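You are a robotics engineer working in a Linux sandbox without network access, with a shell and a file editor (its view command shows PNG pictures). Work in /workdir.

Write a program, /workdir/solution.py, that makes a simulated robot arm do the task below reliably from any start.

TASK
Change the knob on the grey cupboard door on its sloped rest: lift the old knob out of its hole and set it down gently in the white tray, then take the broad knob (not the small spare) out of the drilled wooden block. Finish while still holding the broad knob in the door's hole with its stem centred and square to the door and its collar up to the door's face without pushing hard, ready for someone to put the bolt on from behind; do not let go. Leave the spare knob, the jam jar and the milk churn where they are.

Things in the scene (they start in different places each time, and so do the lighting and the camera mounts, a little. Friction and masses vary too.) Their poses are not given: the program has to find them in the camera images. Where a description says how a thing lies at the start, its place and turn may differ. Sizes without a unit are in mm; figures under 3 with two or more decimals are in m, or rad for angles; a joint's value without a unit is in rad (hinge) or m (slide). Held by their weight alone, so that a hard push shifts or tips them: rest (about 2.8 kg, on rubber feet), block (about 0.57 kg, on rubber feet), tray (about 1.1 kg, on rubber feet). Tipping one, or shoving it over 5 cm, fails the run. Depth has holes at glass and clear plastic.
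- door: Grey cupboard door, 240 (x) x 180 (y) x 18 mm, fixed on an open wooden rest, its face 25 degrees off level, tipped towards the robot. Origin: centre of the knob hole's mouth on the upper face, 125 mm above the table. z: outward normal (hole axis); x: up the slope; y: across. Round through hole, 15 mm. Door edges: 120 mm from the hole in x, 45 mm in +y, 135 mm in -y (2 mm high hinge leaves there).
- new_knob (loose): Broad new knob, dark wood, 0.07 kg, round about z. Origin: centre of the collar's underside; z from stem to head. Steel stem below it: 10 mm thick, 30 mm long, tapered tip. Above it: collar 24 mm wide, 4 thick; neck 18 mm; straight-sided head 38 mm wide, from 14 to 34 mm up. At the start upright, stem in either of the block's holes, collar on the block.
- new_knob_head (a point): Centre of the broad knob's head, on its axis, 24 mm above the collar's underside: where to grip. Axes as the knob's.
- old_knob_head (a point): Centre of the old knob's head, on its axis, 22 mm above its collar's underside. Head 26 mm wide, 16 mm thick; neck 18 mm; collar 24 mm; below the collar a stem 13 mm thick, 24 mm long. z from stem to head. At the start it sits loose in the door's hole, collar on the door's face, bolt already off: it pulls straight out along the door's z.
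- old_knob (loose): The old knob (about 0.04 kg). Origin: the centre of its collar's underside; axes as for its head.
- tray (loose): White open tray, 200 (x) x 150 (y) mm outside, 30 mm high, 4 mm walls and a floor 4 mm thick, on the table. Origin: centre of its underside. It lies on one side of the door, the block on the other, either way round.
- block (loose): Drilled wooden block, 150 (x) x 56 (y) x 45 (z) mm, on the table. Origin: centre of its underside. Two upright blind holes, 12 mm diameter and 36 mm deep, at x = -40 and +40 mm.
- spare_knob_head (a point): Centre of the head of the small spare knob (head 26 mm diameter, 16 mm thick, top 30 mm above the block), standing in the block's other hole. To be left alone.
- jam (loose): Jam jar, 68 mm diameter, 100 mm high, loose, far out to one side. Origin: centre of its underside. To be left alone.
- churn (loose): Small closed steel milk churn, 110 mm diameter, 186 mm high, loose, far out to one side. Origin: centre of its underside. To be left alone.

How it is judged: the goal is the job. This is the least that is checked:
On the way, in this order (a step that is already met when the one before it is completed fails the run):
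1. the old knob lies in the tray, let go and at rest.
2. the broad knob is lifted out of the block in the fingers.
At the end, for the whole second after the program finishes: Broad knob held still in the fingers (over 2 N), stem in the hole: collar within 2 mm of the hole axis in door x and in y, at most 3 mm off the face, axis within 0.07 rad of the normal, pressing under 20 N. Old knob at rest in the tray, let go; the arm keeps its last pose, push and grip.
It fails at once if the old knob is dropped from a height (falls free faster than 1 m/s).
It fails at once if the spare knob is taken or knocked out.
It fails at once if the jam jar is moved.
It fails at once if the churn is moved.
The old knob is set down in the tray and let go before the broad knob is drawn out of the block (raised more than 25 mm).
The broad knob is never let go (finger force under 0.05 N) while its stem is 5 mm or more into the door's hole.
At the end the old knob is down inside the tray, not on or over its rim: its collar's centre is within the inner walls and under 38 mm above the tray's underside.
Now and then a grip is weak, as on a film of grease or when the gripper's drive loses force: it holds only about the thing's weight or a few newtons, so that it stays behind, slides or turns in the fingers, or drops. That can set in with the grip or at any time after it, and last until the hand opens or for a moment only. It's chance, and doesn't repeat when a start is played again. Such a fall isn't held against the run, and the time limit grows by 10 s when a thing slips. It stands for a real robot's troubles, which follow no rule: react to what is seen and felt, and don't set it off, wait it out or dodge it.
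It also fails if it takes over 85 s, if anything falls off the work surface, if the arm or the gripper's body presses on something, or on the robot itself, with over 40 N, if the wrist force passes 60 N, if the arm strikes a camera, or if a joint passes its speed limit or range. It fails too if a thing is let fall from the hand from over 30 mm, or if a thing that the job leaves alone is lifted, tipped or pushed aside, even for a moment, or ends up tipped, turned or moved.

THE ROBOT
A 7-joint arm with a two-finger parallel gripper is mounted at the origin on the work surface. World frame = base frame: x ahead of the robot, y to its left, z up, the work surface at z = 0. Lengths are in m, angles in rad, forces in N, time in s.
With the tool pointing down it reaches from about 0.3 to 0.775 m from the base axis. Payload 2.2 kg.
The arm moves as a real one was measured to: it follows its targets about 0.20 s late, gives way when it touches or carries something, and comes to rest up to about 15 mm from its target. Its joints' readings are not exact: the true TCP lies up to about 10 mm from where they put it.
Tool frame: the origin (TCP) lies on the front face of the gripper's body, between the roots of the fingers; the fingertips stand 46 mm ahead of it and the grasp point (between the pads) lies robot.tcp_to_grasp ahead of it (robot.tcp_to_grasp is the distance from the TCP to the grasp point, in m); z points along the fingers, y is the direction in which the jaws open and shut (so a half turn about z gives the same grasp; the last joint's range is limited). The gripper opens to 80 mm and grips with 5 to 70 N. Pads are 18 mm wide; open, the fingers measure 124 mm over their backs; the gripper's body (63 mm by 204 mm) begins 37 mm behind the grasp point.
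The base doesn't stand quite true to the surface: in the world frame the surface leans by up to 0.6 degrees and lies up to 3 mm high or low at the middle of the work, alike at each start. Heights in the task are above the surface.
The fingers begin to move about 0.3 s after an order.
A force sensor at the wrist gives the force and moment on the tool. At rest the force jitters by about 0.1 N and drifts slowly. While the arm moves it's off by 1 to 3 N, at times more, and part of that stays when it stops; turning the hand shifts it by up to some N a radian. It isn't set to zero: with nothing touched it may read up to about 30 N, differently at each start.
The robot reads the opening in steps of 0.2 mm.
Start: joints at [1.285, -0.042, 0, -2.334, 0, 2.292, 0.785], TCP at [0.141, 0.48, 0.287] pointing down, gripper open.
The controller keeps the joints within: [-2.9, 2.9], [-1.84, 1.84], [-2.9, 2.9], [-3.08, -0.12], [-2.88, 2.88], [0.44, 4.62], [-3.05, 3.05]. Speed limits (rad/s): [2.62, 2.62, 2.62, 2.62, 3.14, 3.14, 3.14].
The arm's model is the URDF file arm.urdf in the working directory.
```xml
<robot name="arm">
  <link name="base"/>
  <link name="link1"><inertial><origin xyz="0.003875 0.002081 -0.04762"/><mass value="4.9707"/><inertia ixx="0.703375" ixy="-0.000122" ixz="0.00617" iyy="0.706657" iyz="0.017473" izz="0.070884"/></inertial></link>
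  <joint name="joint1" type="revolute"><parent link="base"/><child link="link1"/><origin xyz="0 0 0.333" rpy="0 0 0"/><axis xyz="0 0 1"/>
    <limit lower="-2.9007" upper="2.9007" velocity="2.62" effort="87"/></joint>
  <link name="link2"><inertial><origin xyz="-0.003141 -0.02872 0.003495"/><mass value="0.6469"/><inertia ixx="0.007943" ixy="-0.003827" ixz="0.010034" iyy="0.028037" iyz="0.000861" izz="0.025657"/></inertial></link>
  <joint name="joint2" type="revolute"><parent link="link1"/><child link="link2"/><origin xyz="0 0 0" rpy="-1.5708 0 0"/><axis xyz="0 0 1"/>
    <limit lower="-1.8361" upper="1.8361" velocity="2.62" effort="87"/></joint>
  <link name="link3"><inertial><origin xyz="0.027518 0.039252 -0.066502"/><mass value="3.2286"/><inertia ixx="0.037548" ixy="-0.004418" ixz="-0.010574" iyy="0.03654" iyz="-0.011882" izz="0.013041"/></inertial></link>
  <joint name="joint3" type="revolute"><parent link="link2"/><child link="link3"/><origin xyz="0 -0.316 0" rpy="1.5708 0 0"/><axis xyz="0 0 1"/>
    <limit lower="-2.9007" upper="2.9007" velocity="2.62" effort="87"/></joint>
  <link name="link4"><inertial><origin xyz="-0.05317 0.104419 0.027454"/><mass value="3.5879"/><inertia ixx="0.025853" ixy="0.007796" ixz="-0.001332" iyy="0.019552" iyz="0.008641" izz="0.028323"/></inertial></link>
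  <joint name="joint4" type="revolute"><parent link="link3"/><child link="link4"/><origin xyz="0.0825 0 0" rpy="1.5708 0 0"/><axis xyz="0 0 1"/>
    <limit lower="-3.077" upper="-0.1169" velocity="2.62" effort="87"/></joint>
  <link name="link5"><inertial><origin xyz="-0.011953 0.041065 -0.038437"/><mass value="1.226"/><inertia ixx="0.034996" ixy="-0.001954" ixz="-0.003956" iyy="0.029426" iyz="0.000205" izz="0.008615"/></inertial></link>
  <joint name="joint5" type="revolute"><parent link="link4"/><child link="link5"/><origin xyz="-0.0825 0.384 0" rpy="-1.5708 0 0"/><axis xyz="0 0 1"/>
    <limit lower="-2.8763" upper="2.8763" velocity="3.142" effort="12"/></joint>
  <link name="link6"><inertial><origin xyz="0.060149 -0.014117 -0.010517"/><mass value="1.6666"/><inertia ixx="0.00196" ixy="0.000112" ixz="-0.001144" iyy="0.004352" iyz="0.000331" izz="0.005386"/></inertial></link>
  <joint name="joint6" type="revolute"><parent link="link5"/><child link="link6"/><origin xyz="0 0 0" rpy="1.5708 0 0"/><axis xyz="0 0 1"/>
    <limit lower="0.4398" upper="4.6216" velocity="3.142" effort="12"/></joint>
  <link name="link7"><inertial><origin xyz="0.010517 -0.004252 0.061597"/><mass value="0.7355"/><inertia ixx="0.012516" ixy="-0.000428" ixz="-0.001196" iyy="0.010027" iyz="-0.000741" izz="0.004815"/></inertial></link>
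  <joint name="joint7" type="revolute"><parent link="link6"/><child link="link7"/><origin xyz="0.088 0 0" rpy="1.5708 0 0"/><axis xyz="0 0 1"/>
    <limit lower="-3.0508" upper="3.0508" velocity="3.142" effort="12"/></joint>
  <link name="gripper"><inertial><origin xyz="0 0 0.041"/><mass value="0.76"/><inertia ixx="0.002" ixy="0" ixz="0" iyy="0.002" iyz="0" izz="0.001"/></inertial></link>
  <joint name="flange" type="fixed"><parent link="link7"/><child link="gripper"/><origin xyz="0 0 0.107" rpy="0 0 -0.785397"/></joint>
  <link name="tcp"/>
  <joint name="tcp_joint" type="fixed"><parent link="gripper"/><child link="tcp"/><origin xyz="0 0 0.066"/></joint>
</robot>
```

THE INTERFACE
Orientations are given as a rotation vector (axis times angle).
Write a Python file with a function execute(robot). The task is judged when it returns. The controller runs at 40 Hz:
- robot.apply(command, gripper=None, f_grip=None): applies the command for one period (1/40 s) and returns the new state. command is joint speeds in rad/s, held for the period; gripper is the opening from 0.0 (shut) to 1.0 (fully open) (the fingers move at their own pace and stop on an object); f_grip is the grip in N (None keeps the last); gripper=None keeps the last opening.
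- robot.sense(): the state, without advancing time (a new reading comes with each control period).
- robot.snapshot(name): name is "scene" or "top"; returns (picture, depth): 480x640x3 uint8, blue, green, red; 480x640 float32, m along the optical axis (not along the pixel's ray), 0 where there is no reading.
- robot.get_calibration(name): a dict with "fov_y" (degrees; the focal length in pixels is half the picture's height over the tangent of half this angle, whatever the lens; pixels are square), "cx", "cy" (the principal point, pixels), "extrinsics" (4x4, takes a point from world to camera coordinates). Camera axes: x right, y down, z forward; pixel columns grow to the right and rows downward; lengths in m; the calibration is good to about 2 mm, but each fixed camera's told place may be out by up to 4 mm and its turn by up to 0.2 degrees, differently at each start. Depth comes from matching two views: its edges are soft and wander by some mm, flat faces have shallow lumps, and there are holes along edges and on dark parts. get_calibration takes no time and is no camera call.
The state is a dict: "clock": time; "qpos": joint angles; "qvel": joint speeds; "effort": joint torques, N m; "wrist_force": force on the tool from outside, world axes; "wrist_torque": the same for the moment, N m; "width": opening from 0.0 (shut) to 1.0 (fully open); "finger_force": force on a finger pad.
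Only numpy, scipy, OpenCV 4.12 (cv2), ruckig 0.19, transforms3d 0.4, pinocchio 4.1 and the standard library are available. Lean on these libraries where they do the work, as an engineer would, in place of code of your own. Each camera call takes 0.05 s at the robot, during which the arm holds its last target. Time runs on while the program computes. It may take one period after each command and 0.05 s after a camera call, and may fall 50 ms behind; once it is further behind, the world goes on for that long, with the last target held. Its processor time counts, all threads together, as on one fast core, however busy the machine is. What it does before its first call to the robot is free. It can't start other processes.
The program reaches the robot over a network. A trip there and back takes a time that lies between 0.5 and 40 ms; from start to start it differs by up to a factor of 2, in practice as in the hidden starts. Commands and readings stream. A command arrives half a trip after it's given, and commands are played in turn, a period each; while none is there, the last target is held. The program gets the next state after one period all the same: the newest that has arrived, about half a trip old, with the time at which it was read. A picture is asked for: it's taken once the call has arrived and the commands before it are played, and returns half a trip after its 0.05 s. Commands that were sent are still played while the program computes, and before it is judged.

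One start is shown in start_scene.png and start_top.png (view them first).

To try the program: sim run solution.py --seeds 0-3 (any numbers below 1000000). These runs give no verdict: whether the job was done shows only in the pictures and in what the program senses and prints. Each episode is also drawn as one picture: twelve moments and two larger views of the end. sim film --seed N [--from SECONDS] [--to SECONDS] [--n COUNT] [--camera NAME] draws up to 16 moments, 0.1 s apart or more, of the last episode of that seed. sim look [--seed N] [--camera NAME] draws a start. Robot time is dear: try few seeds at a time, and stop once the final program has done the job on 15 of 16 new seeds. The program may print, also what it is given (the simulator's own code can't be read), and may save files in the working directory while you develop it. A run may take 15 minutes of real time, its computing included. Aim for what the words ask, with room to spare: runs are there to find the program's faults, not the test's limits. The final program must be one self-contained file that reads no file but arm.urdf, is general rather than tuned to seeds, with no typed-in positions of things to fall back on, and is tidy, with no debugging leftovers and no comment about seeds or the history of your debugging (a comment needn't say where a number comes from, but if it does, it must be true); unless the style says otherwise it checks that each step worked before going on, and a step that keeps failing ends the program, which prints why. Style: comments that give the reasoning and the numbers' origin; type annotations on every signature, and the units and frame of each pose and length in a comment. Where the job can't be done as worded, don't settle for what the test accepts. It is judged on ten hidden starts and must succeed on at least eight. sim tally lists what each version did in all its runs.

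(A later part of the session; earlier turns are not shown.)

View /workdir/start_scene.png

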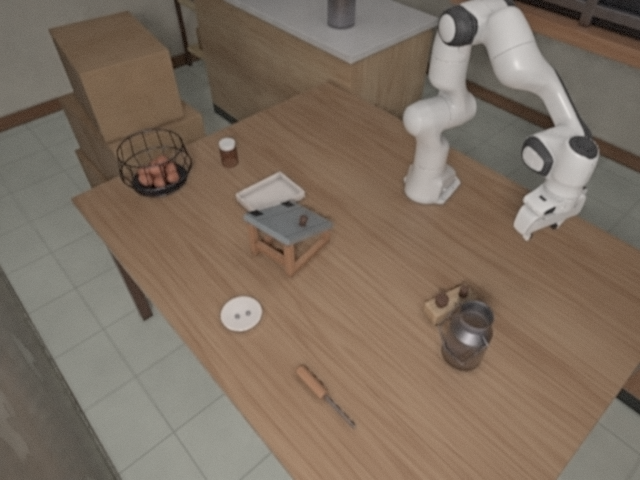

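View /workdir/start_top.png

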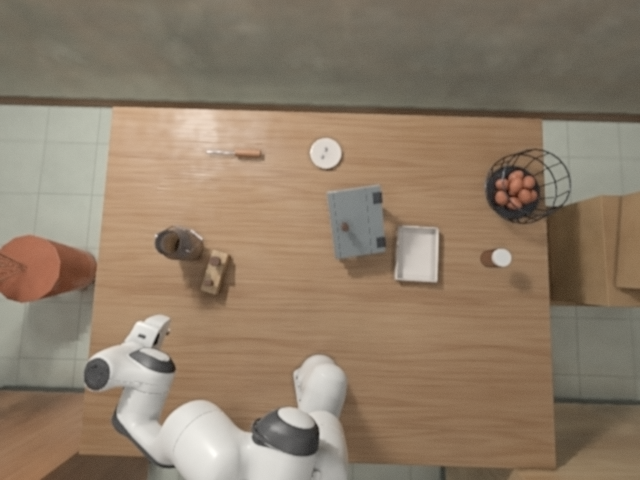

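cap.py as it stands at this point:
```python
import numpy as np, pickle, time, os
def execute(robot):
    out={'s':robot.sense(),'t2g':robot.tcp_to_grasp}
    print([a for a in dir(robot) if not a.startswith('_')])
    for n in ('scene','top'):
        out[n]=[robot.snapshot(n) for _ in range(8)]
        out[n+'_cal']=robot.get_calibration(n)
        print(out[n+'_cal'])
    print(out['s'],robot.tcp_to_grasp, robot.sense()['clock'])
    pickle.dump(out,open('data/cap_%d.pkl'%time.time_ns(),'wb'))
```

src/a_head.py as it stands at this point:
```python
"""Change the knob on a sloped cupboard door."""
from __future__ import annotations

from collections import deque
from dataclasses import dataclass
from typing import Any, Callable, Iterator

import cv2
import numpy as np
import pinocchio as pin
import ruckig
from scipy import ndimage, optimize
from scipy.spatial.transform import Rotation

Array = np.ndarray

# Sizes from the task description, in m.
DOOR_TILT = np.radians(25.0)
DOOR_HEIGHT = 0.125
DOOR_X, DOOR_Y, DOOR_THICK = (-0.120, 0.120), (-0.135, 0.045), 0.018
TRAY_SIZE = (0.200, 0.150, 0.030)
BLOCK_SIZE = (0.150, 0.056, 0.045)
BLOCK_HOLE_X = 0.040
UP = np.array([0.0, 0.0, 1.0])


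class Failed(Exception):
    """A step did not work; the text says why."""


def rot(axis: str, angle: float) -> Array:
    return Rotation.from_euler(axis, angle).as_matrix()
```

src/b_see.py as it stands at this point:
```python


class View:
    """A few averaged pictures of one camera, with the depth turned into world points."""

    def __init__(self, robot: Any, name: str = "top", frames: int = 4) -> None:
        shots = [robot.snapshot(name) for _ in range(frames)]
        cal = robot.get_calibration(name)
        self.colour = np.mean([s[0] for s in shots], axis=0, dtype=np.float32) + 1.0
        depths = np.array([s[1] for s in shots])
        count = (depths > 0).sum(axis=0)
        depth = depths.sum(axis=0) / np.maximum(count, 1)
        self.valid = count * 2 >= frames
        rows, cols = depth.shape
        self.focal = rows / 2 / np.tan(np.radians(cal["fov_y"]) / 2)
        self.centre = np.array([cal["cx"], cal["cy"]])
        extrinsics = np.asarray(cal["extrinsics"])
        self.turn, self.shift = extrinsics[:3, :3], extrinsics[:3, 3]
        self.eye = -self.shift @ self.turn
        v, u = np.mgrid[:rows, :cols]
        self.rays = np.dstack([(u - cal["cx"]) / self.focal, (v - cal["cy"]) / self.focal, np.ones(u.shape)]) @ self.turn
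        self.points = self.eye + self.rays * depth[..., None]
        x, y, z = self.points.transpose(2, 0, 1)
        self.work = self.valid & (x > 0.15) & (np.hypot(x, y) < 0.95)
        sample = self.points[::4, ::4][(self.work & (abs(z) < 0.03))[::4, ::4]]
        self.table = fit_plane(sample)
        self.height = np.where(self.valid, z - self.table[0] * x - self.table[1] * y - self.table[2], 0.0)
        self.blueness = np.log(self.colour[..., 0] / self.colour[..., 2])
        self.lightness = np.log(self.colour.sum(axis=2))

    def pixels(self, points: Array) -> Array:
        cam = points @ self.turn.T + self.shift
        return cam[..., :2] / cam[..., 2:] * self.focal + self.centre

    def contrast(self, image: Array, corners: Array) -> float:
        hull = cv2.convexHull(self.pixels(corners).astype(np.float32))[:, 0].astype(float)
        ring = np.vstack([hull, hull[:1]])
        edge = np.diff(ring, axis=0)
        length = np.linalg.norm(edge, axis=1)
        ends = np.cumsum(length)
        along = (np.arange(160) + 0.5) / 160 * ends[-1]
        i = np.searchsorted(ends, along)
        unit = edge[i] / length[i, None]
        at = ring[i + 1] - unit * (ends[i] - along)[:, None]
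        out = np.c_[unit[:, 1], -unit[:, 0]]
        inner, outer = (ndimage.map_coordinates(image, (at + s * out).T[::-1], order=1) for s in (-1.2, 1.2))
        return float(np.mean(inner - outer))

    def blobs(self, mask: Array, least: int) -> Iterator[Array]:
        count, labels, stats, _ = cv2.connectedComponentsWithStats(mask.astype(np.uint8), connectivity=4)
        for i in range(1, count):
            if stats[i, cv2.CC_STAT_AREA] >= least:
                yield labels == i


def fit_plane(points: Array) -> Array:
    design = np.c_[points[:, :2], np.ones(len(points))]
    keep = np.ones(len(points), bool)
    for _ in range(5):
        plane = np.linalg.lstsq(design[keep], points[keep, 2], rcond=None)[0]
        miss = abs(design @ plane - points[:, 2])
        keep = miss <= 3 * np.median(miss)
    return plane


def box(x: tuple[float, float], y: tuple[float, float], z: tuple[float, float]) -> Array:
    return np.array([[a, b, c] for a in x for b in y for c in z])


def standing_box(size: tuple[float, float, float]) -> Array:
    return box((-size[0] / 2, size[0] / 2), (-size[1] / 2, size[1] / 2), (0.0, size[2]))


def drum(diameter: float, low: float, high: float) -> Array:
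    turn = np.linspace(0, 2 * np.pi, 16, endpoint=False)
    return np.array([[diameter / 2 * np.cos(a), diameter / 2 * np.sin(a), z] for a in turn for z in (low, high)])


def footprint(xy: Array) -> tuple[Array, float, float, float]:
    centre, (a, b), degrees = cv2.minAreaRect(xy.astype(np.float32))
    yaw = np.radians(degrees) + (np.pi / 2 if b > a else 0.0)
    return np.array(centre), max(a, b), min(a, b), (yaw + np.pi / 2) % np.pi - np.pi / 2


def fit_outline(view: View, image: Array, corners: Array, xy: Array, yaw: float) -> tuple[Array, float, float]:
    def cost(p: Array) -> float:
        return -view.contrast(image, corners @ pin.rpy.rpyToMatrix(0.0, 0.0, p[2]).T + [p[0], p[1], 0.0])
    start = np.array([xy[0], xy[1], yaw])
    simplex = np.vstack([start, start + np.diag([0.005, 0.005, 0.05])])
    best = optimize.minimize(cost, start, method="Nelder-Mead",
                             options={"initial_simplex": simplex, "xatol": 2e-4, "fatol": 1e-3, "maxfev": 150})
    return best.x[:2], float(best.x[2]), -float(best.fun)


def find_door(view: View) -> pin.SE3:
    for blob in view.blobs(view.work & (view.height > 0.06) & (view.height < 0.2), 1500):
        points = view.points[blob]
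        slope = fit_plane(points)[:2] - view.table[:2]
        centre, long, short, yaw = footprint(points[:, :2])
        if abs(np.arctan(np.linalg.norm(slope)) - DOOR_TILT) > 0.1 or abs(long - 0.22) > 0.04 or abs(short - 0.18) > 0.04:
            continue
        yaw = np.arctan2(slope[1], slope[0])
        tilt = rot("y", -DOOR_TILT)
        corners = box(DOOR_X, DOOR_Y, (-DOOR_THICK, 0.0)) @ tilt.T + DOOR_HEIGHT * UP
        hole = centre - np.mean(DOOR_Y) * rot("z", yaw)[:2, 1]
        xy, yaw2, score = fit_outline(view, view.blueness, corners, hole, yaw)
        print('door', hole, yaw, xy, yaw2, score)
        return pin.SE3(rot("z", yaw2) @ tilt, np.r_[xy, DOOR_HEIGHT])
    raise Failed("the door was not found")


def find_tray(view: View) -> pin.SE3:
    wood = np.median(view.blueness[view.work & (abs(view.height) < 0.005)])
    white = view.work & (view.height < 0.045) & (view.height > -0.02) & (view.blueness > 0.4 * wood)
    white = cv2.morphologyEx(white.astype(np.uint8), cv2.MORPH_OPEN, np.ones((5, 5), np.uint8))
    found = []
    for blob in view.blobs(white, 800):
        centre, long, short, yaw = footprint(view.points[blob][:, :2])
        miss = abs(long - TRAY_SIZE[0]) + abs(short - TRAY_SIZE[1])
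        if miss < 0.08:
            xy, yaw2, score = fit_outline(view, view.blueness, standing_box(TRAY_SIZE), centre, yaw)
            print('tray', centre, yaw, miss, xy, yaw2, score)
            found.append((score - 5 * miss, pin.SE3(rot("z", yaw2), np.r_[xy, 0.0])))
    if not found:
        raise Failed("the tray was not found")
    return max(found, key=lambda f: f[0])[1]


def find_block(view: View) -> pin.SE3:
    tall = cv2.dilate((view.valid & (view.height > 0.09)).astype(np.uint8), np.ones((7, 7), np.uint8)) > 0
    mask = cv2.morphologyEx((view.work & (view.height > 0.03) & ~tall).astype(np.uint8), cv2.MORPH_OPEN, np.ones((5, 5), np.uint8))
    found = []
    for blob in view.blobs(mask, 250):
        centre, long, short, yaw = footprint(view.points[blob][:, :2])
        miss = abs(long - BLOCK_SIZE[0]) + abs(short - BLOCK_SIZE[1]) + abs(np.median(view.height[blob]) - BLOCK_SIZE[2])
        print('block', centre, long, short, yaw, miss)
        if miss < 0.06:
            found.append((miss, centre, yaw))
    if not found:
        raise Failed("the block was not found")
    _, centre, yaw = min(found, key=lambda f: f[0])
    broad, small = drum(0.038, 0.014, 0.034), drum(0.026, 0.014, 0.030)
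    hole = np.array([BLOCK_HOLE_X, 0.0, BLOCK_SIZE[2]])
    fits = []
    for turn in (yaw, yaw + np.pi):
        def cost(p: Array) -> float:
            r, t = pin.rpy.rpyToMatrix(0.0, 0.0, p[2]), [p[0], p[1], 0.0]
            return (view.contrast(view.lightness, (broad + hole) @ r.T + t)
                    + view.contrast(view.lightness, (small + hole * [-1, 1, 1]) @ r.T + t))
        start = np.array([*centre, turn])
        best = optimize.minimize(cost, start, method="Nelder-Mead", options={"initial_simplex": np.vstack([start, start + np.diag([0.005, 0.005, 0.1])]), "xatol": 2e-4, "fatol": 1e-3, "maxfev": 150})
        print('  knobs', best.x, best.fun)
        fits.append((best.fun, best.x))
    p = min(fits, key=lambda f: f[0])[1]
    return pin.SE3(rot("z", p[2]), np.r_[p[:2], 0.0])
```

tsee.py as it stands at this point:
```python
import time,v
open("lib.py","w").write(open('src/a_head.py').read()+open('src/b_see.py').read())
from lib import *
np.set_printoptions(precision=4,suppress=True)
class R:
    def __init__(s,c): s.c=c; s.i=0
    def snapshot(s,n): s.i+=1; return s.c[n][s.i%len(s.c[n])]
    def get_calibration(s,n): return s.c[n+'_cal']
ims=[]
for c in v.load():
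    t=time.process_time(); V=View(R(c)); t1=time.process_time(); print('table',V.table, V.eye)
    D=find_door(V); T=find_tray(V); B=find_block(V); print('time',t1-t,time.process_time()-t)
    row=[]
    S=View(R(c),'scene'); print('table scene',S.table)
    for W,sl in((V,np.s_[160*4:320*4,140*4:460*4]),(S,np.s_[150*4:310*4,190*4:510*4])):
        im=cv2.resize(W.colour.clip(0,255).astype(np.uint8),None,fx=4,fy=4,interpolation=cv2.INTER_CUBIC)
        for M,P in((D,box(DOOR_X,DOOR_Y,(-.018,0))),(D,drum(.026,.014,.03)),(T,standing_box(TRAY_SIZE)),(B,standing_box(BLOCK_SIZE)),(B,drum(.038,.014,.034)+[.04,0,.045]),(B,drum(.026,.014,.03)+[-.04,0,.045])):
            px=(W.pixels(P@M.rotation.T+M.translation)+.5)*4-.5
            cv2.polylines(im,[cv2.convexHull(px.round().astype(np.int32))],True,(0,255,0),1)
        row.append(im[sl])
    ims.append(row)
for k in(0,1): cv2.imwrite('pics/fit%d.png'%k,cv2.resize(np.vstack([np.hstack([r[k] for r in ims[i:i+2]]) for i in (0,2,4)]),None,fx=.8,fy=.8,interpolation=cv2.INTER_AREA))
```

```bash
cd /workdir; cat > cap.py <<'E'
import pickle, time
def execute(robot):
    out={'top':[robot.snapshot('top') for _ in range(4)],'top_cal':robot.get_calibration('top')}
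    pickle.dump(out,open('data/cap_%d.pkl'%time.time_ns(),'wb'))
E
sim run cap.py --seeds 100-123 | tail -1
cat > src/a_head.py <<'E'
"""Change the knob on a sloped cupboard door.

The top camera finds the door, tray and block, but camera and arm together are off by up to
15 mm, while the stem has 2.5 mm of play. The last millimetres therefore come from touch:
two crossed pinches on the old knob tell where the hole is in the arm's own readings, and the
new knob is centred by feeling for the walls of the hole.

Units are m, rad, N and s. Poses and points are in the world frame unless a comment says
otherwise. "As seen" means according to the camera, "as read" according to the joints.
"""
from __future__ import annotations

from collections import deque
from dataclasses import dataclass
from typing import Any, Callable, Iterator

import cv2
import numpy as np
import pinocchio as pin
import ruckig
from scipy import ndimage, optimize

Array = np.ndarray
UP = np.array([0.0, 0.0, 1.0])


@dataclass(frozen=True)
class Knob:
    """Sizes in m. Heights are along the knob's axis, from the collar's underside."""
    name: str
    width: float  # diameter of the head
    centre: float  # height of the head's centre, where it is gripped
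    top: float  # height of the head's top
    stem: float  # length of the stem


# Sizes from the task description, in m, each in its own thing's frame.
OLD = Knob("old knob", 0.026, 0.022, 0.030, 0.024)
BROAD = Knob("broad knob", 0.038, 0.024, 0.034, 0.030)
SPARE = Knob("spare knob", 0.026, 0.022, 0.030, 0.0)  # its stem is hidden and never used
DOOR_TILT, DOOR_HEIGHT = np.radians(25.0), 0.125
DOOR_X, DOOR_Y, DOOR_Z = (-0.120, 0.120), (-0.135, 0.045), (-0.018, 0.0)
TRAY_SIZE, TRAY_WALL = (0.200, 0.150, 0.030), 0.004
BLOCK_SIZE, BLOCK_HOLE_X = (0.150, 0.056, 0.045), 0.040


class Failed(Exception):
    """The job cannot go on; the text says why."""


def rot(axis: str, angle: float) -> Array:
    """Rotation matrix about "x", "y" or "z" by an angle in rad."""
    return pin.utils.rotate(axis, float(angle))


def yaw_of(pose: pin.SE3) -> float:
    """Direction of a pose's x axis seen from above, rad from world x."""
    return float(np.arctan2(pose.rotation[1, 0], pose.rotation[0, 0]))
E
cat > src/b_see.py <<'E'


# ---------------------------------------------------------------------------- seeing

class View:
    """A few averaged pictures from the top camera, with the depth turned into world points."""

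    def __init__(self, robot: Any, frames: int = 4) -> None:
        shots = [robot.snapshot("top") for _ in range(frames)]
        calibration = robot.get_calibration("top")
        colour = np.mean([shot[0] for shot in shots], axis=0, dtype=np.float32) + 1.0
        depths = np.array([shot[1] for shot in shots])
        count = (depths > 0).sum(axis=0)
        depth = depths.sum(axis=0) / np.maximum(count, 1)
        self.valid = 2 * count >= frames
        rows, columns = depth.shape
        self.focal = rows / 2 / np.tan(np.radians(calibration["fov_y"]) / 2)  # pixels
        self.centre = np.array([calibration["cx"], calibration["cy"]])  # pixels
        extrinsics = np.asarray(calibration["extrinsics"])
        self.turn, self.shift = extrinsics[:3, :3], extrinsics[:3, 3]  # world to camera
        self.eye = -self.shift @ self.turn
        v, u = np.mgrid[:rows, :columns]
        self.rays = np.dstack([(u - self.centre[0]) / self.focal, (v - self.centre[1]) / self.focal,
                               np.ones(u.shape)]) @ self.turn
        self.points = self.eye + self.rays * depth[..., None]
        x, y, z = self.points.transpose(2, 0, 1)
        # Ahead of the base and not much further out than the arm reaches.
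        self.work = self.valid & (x > 0.15) & (np.hypot(x, y) < 0.9)
        # Heights count from the table as this camera sees it, which cancels its depth bias.
        self.table = fit_plane(self.points[::4, ::4][(self.work & (abs(z) < 0.03))[::4, ::4]])
        self.height = np.where(self.valid, z - self.table[0] * x - self.table[1] * y - self.table[2], 0.0)
        # Blue over red tells grey and white from wood, in light and shadow alike.
        self.blueness = np.log(colour[..., 0] / colour[..., 2])
        self.lightness = np.log(colour.sum(axis=2))

    def pixels(self, points: Array) -> Array:
        """Column and row at which world points appear."""
        camera = points @ self.turn.T + self.shift
        return camera[..., :2] / camera[..., 2:] * self.focal + self.centre

    def sample(self, image: Array, points: Array) -> Array:
        """The values of an image where world points appear in it."""
        at = np.moveaxis(self.pixels(points)[..., ::-1], -1, 0)
        return ndimage.map_coordinates(image.astype(np.float32, copy=False), at, order=1)

    def contrast(self, image: Array, corners: Array) -> float:
        """Mean step in an image, inside less outside, along a convex body's silhouette."""
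        hull = cv2.convexHull(self.pixels(corners).astype(np.float32))[:, 0].astype(float)
        ring = np.vstack([hull, hull[:1]])
        edges = np.diff(ring, axis=0)
        lengths = np.linalg.norm(edges, axis=1)
        ends = np.cumsum(lengths)
        along = (np.arange(160) + 0.5) / 160 * ends[-1]
        edge = np.searchsorted(ends, along)
        unit = edges[edge] / lengths[edge, None]
        at = ring[edge + 1] - unit * (ends[edge] - along)[:, None]
        out = 1.2 * np.c_[unit[:, 1], -unit[:, 0]]  # pixels, about the picture's blur
        inner, outer = (ndimage.map_coordinates(image, side.T[::-1], order=1) for side in (at - out, at + out))
        return float(np.mean(inner - outer))


def fit_plane(points: Array) -> Array:
    """(a, b, c) of z = a x + b y + c through most of the points, ignoring outliers."""
    design = np.c_[points[:, :2], np.ones(len(points))]
    keep = np.ones(len(points), bool)
    for _ in range(5):
        plane = np.linalg.lstsq(design[keep], points[keep, 2], rcond=None)[0]
        miss = abs(design @ plane - points[:, 2])
        keep = miss <= 3 * np.median(miss)
    return plane


def blobs(mask: Array, least: int) -> Iterator[Array]:
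    """The connected parts of a mask that have at least so many pixels."""
    count, labels, stats, _ = cv2.connectedComponentsWithStats(mask.astype(np.uint8), connectivity=4)
    return (labels == i for i in range(1, count) if stats[i, cv2.CC_STAT_AREA] >= least)


def head_rim(knob: Knob) -> Array:
    """Points on both rims of a knob's head, m, in the knob's frame."""
    turns = np.linspace(0, 2 * np.pi, 16, endpoint=False)
    return np.array([[knob.width / 2 * np.cos(a), knob.width / 2 * np.sin(a), z]
                     for a in turns for z in (2 * knob.centre - knob.top, knob.top)])


def fit_outlines(view: View, image: Array, bodies: list[Array], guess: Array) -> tuple[pin.SE3, float]:
    """Slide and turn convex bodies on the table until their outlines lie on the image's edges.

    Depth edges wander by some mm but colour edges do not, so this is the fine step.
    bodies: corners, m, in a frame on the table; guess: its (x, y, yaw). Gives its pose and contrast.
    """
    def cost(p: Array) -> float:
        return -float(np.mean([view.contrast(image, body @ rot("z", p[2]).T + [p[0], p[1], 0.0]) for body in bodies]))

    simplex = np.vstack([guess, guess + np.diag([0.005, 0.005, 0.07])])
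    best = optimize.minimize(cost, guess, method="Nelder-Mead",
                             options={"initial_simplex": simplex, "xatol": 2e-4, "fatol": 1e-3, "maxfev": 120})
    return pin.SE3(rot("z", best.x[2]), np.r_[best.x[:2], 0.0]), -float(best.fun)


def match_rectangle(view: View, mask: Array, size: tuple[float, float, float]) -> tuple[Array, float]:
    """(x, y, yaw) of the box top of this size (m) that best fills a mask, with none of it around.

    Unlike a blob's outline this still works when a neighbour touches the thing in the picture.
    The score is 1 for a perfect match.
    """
    cell, border = 0.004, 0.016  # m: about one pixel; wider than the edges wander
    x, y = np.meshgrid(np.arange(0.15, 0.85, cell), np.arange(-0.7, 0.7, cell), indexing="ij")
    plan = view.sample(mask, np.dstack([x, y, np.full(x.shape, size[2])]))
    reach = int((np.hypot(size[0], size[1]) / 2 + border) / cell) + 1
    offsets = np.moveaxis(np.mgrid[-reach:reach + 1, -reach:reach + 1], 0, -1) * cell
    best, best_score = np.zeros(3), -1.0
    for yaw in np.radians(np.arange(-90, 90, 6)):
        beyond = (abs(offsets @ rot("z", yaw)[:2, :2]) - np.array(size[:2]) / 2).max(axis=2)
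        inside, around = beyond <= 0, (beyond > 0) & (beyond < border)
        scores = cv2.filter2D(plan, -1, (inside / inside.sum() - around / around.sum()).astype(np.float32))
        at = np.unravel_index(np.argmax(scores), scores.shape)
        if scores[at] > best_score:
            best, best_score = np.array([x[at], y[at], yaw]), float(scores[at])
    return best, best_score


def find_door(view: View) -> pin.SE3:
    """Pose of the door as seen: the one large face that slopes by 25 degrees."""
    tilt = rot("y", -DOOR_TILT)
    slab = np.array([[x, y, z] for x in DOOR_X for y in DOOR_Y for z in DOOR_Z]) @ tilt.T + DOOR_HEIGHT * UP
    # The face spans 74 to 176 mm in height and covers about 3500 pixels.
    for blob in blobs(view.work & (view.height > 0.06) & (view.height < 0.2), 2000):
        plane = fit_plane(view.points[blob])
        slope = plane[:2] - view.table[:2]
        if abs(np.arctan(np.linalg.norm(slope)) - DOOR_TILT) > 0.1:
            continue
        yaw = np.arctan2(slope[1], slope[0])
        face = view.points[blob & (abs(view.points @ [plane[0], plane[1], -1.0] + plane[2]) < 0.01)]
        hole = face[:, :2].mean(axis=0) - np.mean(DOOR_Y) * rot("z", yaw)[:2, 1]
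        # Depth bias moves the guess mostly along the slope, so start from three places on it.
        pose, contrast = max((fit_outlines(view, view.blueness, [slab], np.r_[hole + d * rot("z", yaw)[:2, 0], yaw])
                              for d in (-0.008, 0.0, 0.008)), key=lambda fit: fit[1])
        DBG('door', pose.translation[:2] - hole, yaw_of(pose) - yaw, contrast)
        if contrast > 0.08:  # grey on wood gives about 0.2
            return pose * pin.SE3(tilt, DOOR_HEIGHT * UP)
    raise Failed("the door was not found")


def find_tray(view: View) -> pin.SE3:
    """Pose of the tray as seen: a low white rectangle."""
    wood = np.median(view.blueness[view.work & (abs(view.height) < 0.005)])
    white = view.work & (abs(view.height - 0.01) < 0.035) & (view.blueness > 0.45 * wood)
    guess, score = match_rectangle(view, white, TRAY_SIZE)
    DBG('tray', guess, score)
    if score < 0.5:
        raise Failed("the tray was not found")
    return pin.SE3(rot("z", guess[2]), np.r_[guess[:2], 0.0])


def find_block(view: View) -> pin.SE3:
    """Pose of the block as seen, turned so that the broad knob stands in the hole at +x."""
    raised = view.work & (view.height > 0.03) & (view.height < BLOCK_SIZE[2] + BROAD.top + 0.005)
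    guess, score = match_rectangle(view, raised, BLOCK_SIZE)
    heads = [head_rim(BROAD) + [BLOCK_HOLE_X, 0.0, BLOCK_SIZE[2]], head_rim(SPARE) + [-BLOCK_HOLE_X, 0.0, BLOCK_SIZE[2]]]
    darkness = -view.lightness
    fits = [fit_outlines(view, darkness, heads, guess + [0.0, 0.0, half]) for half in (0.0, np.pi)]
    pose, contrast = max(fits, key=lambda fit: fit[1])
    DBG('block', guess, score, [round(f[1], 2) for f in fits], pose.translation[:2] - guess[:2])
    if score < 0.5 or contrast < 0.15:  # dark heads on the pale block give 0.3 or more
        raise Failed("the block with its two knobs was not found")
    return pose
E
cat > tsee.py <<'E'
import time,v
open("lib0.py","w").write(open('src/a_head.py').read()+open('src/b_see.py').read()+"\ndef DBG(*a): print(*a,end=' | ')\n")
from lib0 import *
np.set_printoptions(precision=3,suppress=True)
class R:
    def __init__(s,c): s.c=c; s.i=0
    def snapshot(s,n): s.i+=1; return s.c[n][s.i%len(s.c[n])]
    def get_calibration(s,n): return s.c[n+'_cal']
box=lambda X,Y,Z:np.array([[a,b,c] for a in X for b in Y for c in Z])
sb=lambda s:box((-s[0]/2,s[0]/2),(-s[1]/2,s[1]/2),(0,s[2]))
ims=[];poses=[]
for c in v.load():
    t=time.process_time(); V=View(R(c)); D=find_door(V); T=find_tray(V); B=find_block(V); print('t %.2f'%(time.process_time()-t)); poses.append((D,T,B))
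    im=cv2.resize(c['top'][0][0],None,fx=2,fy=2,interpolation=cv2.INTER_CUBIC)
    for M,P in((D,box(DOOR_X,DOOR_Y,DOOR_Z)),(D,head_rim(OLD)),(T,sb(TRAY_SIZE)),(B,head_rim(BROAD)+[.04,0,.045]),(B,head_rim(SPARE)+[-.04,0,.045])):
        px=(V.pixels(P@M.rotation.T+M.translation)+.5)*2-.5
        cv2.polylines(im,[cv2.convexHull((px*8).round().astype(np.int32))],True,(0,255,0),1,cv2.LINE_8,3)
    ims.append(im[330:630,300:960])
for k in(0,1): cv2.imwrite('pics/fit%d.png'%k,np.vstack([np.hstack(ims[i:i+3]) for i in range(15*k,15*k+15,3)]))
a=np.array([np.r_[D.translation[:2],yaw_of(D),T.translation[0],abs(T.translation[1]),yaw_of(T),B.translation[0],abs(B.translation[1]),(yaw_of(B)+np.pi/2)%np.pi-np.pi/2] for D,T,B in poses]); print(a.min(0),a.max(0))
E
OMP_NUM_THREADS=1 python tsee.py
```

View /workdir/pics/fit0.png

View /workdir/pics/fit1.png

```text
24 run
door [-0.004  0.001] -0.01147321647118199 0.2285824716091156 | tray [ 0.494  0.312 -0.209] 0.8135237097740173 | block [ 0.398 -0.396 -0.209] 0.8633496165275574 [0.22, 0.38] [ 0.002 -0.003] | t 0.61
door [-0.004  0.002] -0.017997054508674004 0.2249666154384613 | tray [ 0.454  0.396 -0.314] 0.8404918313026428 | block [ 0.43  -0.24   0.105] 0.8773823380470276 [0.21, 0.36] [-0.002 -0.002] | t 0.56
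door [-0.006  0.002] -0.013422512326404346 0.184622660279274 | tray [0.438 0.228 0.   ] 0.8781816363334656 | block [ 0.558 -0.256  0.   ] 0.8409395217895508 [0.4, 0.23] [-0.007 -0.002] | t 0.53
door [-0.006  0.   ] 0.026761027989919375 0.19350910186767578 | tray [0.386 0.336 0.   ] 0.8816130757331848 | block [ 0.466 -0.256 -0.209] 0.8644052147865295 [0.33, 0.21] [-0.001 -0.002] | t 0.53
door [-0.005  0.002] 0.020012315793945967 0.20850615203380585 | tray [0.45  0.276 0.   ] 0.8682788014411926 | block [ 0.474 -0.36  -0.209] 0.8476651310920715 [0.18, 0.31] [-0.002 -0.   ] | t 0.52
door [-0.006  0.001] 0.008964777247908867 0.20750543475151062 | tray [ 0.466 -0.268 -0.209] 0.8181122541427612 | block [ 0.354  0.392 -0.209] 0.8829420208930969 [0.48, 0.24] [-0.005  0.   ] | t 0.55
door [-0.008 -0.   ] 0.027654515808157948 0.19153857231140137 | tray [ 0.482 -0.372  0.105] 0.8260233998298645 | block [0.518 0.196 0.105] 0.8520097732543945 [0.44, 0.28] [-0.002  0.001] | t 0.53
door [-0.004  0.004] 0.004039194987507266 0.17142589390277863 | tray [ 0.506 -0.412 -0.105] 0.7675398588180542 | block [0.518 0.268 0.314] 0.8861191272735596 [0.29, 0.17] [ 0.    -0.001] | t 0.54
door [-0.002 -0.   ] -0.03735331226778542 0.19320979714393616 | tray [ 0.506  0.312 -0.105] 0.8624729514122009 | block [ 0.538 -0.272  0.105] 0.8423008322715759 [0.35, 0.21] [-0.001 -0.002] | t 0.54
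door [-0.004  0.   ] 0.0072429730265484785 0.1863374412059784 | tray [0.394 0.248 0.105] 0.8475629687309265 | block [ 0.566 -0.372 -0.105] 0.8802593946456909 [0.26, 0.4] [ 0.    -0.002] | t 0.51
door [-0.006  0.001] 0.005234911164123168 0.2015807181596756 | tray [ 0.474 -0.3    0.   ] 0.8643156886100769 | block [ 0.398  0.308 -0.105] 0.8760970830917358 [0.14, 0.33] [-0.002 -0.002] | t 0.50
door [-0.006  0.001] -0.008397001083871872 0.1943119615316391 | tray [ 0.466 -0.324 -0.209] 0.781423807144165 | block [ 0.51   0.36  -0.209] 0.869841456413269 [0.39, 0.21] [-0.004  0.001] | t 0.51
door [-0.003  0.001] -0.005138365187162439 0.21245208382606506 | tray [0.394 0.228 0.105] 0.8837262988090515 | block [ 0.414 -0.316  0.   ] 0.866782009601593 [0.36, 0.2] [-0.001 -0.003] | t 0.50
door [-0.008 -0.001] 0.02268703298202987 0.21123476326465607 | tray [ 0.482  0.204 -0.209] 0.8706172108650208 | block [ 0.43  -0.292  0.314] 0.9026391506195068 [0.29, 0.43] [-0.001 -0.   ] | t 0.49
door [-0.005  0.001] -0.01058606448473548 0.2179490029811859 | tray [0.39  0.256 0.105] 0.7923039793968201 | block [ 0.406 -0.28   0.314] 0.8809327483177185 [0.27, 0.46] [-0.002 -0.002] | t 0.50
door [-0.004 -0.   ] 0.0020755497633261795 0.19288107752799988 | tray [ 0.422 -0.352 -0.105] 0.772742509841919 | block [0.462 0.372 0.105] 0.8547499179840088 [0.33, 0.2] [0.002 0.   ] | t 0.48
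door [-0.005  0.002] 0.010029377427614825 0.20868316292762756 | tray [ 0.446 -0.256  0.   ] 0.8593674302101135 | block [0.406 0.312 0.   ] 0.8942947387695312 [0.17, 0.33] [-0.002  0.   ] | t 0.51
door [-0.004 -0.001] -0.004247336322913506 0.20437514781951904 | tray [ 0.418 -0.252  0.105] 0.8082054257392883 | block [0.51  0.348 0.314] 0.8530513644218445 [0.19, 0.38] [0.004 0.002] | t 0.53
door [-0.007  0.003] -0.007219296077510873 0.23959335684776306 | tray [ 0.422 -0.264  0.209] 0.8057659864425659 | block [ 0.406  0.364 -0.105] 0.8643423914909363 [0.25, 0.45] [-0.003  0.001] | t 0.53
door [-0.007  0.   ] 0.04184019973152019 0.20635183155536652 | tray [0.414 0.44  0.105] 0.7569804787635803 | block [ 0.37  -0.372 -0.209] 0.8909143805503845 [0.32, 0.19] [-0.004 -0.002] | t 0.52
door [-0.007  0.001] 0.009830900061850667 0.18900585174560547 | tray [ 0.478 -0.34  -0.314] 0.7823082804679871 | block [0.478 0.352 0.   ] 0.8986397981643677 [0.21, 0.39] [-0.001 -0.002] | t 0.55
door [-0.003 -0.001] -0.03294073631792105 0.22161221504211426 | tray [ 0.438  0.22  -0.209] 0.8569296598434448 | block [ 0.45  -0.404 -0.105] 0.8785814046859741 [0.45, 0.25] [-0.006 -0.001] | t 0.53
door [-0.004 -0.001] 0.006344177720975064 0.16228018701076508 | tray [ 0.478  0.24  -0.209] 0.8537503480911255 | block [ 0.47  -0.348  0.   ] 0.8605380058288574 [0.14, 0.24] [ 0.003 -0.004] | t 0.52
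door [-0.003  0.   ] 0.004418478208578103 0.2403821498155594 | tray [ 0.414  0.364 -0.105] 0.8504032492637634 | block [ 0.41  -0.38  -0.105] 0.8648805618286133 [0.17, 0.31] [-0.    -0.002] | t 0.52
door [-0.006  0.002] 0.012369068089169877 0.2234654724597931 | tray [0.414 0.392 0.209] 0.8682136535644531 | block [ 0.43  -0.296  0.314] 0.86591637134552 [0.18, 0.29] [-0.002 -0.004] | t 0.50
door [-0.003  0.001] 0.013508433018160432 0.19405467808246613 | tray [ 0.43  -0.268  0.209] 0.8017718195915222 | block [ 0.498  0.272 -0.314] 0.8636342883110046 [0.39, 0.21] [-0.002  0.001] | t 0.51
door [-0.006 -0.002] -0.004802393249381212 0.19424457848072052 | tray [ 0.51  -0.388  0.   ] 0.8576043844223022 | block [ 0.45   0.284 -0.105] 0.8836914300918579 [0.16, 0.33] [ 0.    -0.002] | t 0.51
door [-0.008  0.   ] 0.02985909750480443 0.1734970062971115 | tray [0.434 0.364 0.105] 0.8922358751296997 | block [ 0.422 -0.368 -0.105] 0.8565412759780884 [0.15, 0.25] [-0.006 -0.001] | t 0.50
door [-0.002  0.002] -0.03182869888085718 0.18045605719089508 | tray [ 0.522 -0.304  0.105] 0.8223190307617188 | block [ 0.498  0.192 -0.209] 0.8451673984527588 [0.27, 0.19] [-0.005 -0.002] | t 0.54
door [-0.008  0.003] 0.04740199773526943 0.18324542045593262 | tray [ 0.362  0.284 -0.105] 0.821761429309845 | block [ 0.438 -0.384 -0.105] 0.8639262318611145 [0.21, 0.34] [-0.002 -0.   ] | t 0.52
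[ 0.48  -0.136 -0.338  0.362  0.204 -0.314  0.349  0.19  -0.278] [0.687 0.115 0.32  0.522 0.44  0.209 0.566 0.405 0.298]
```

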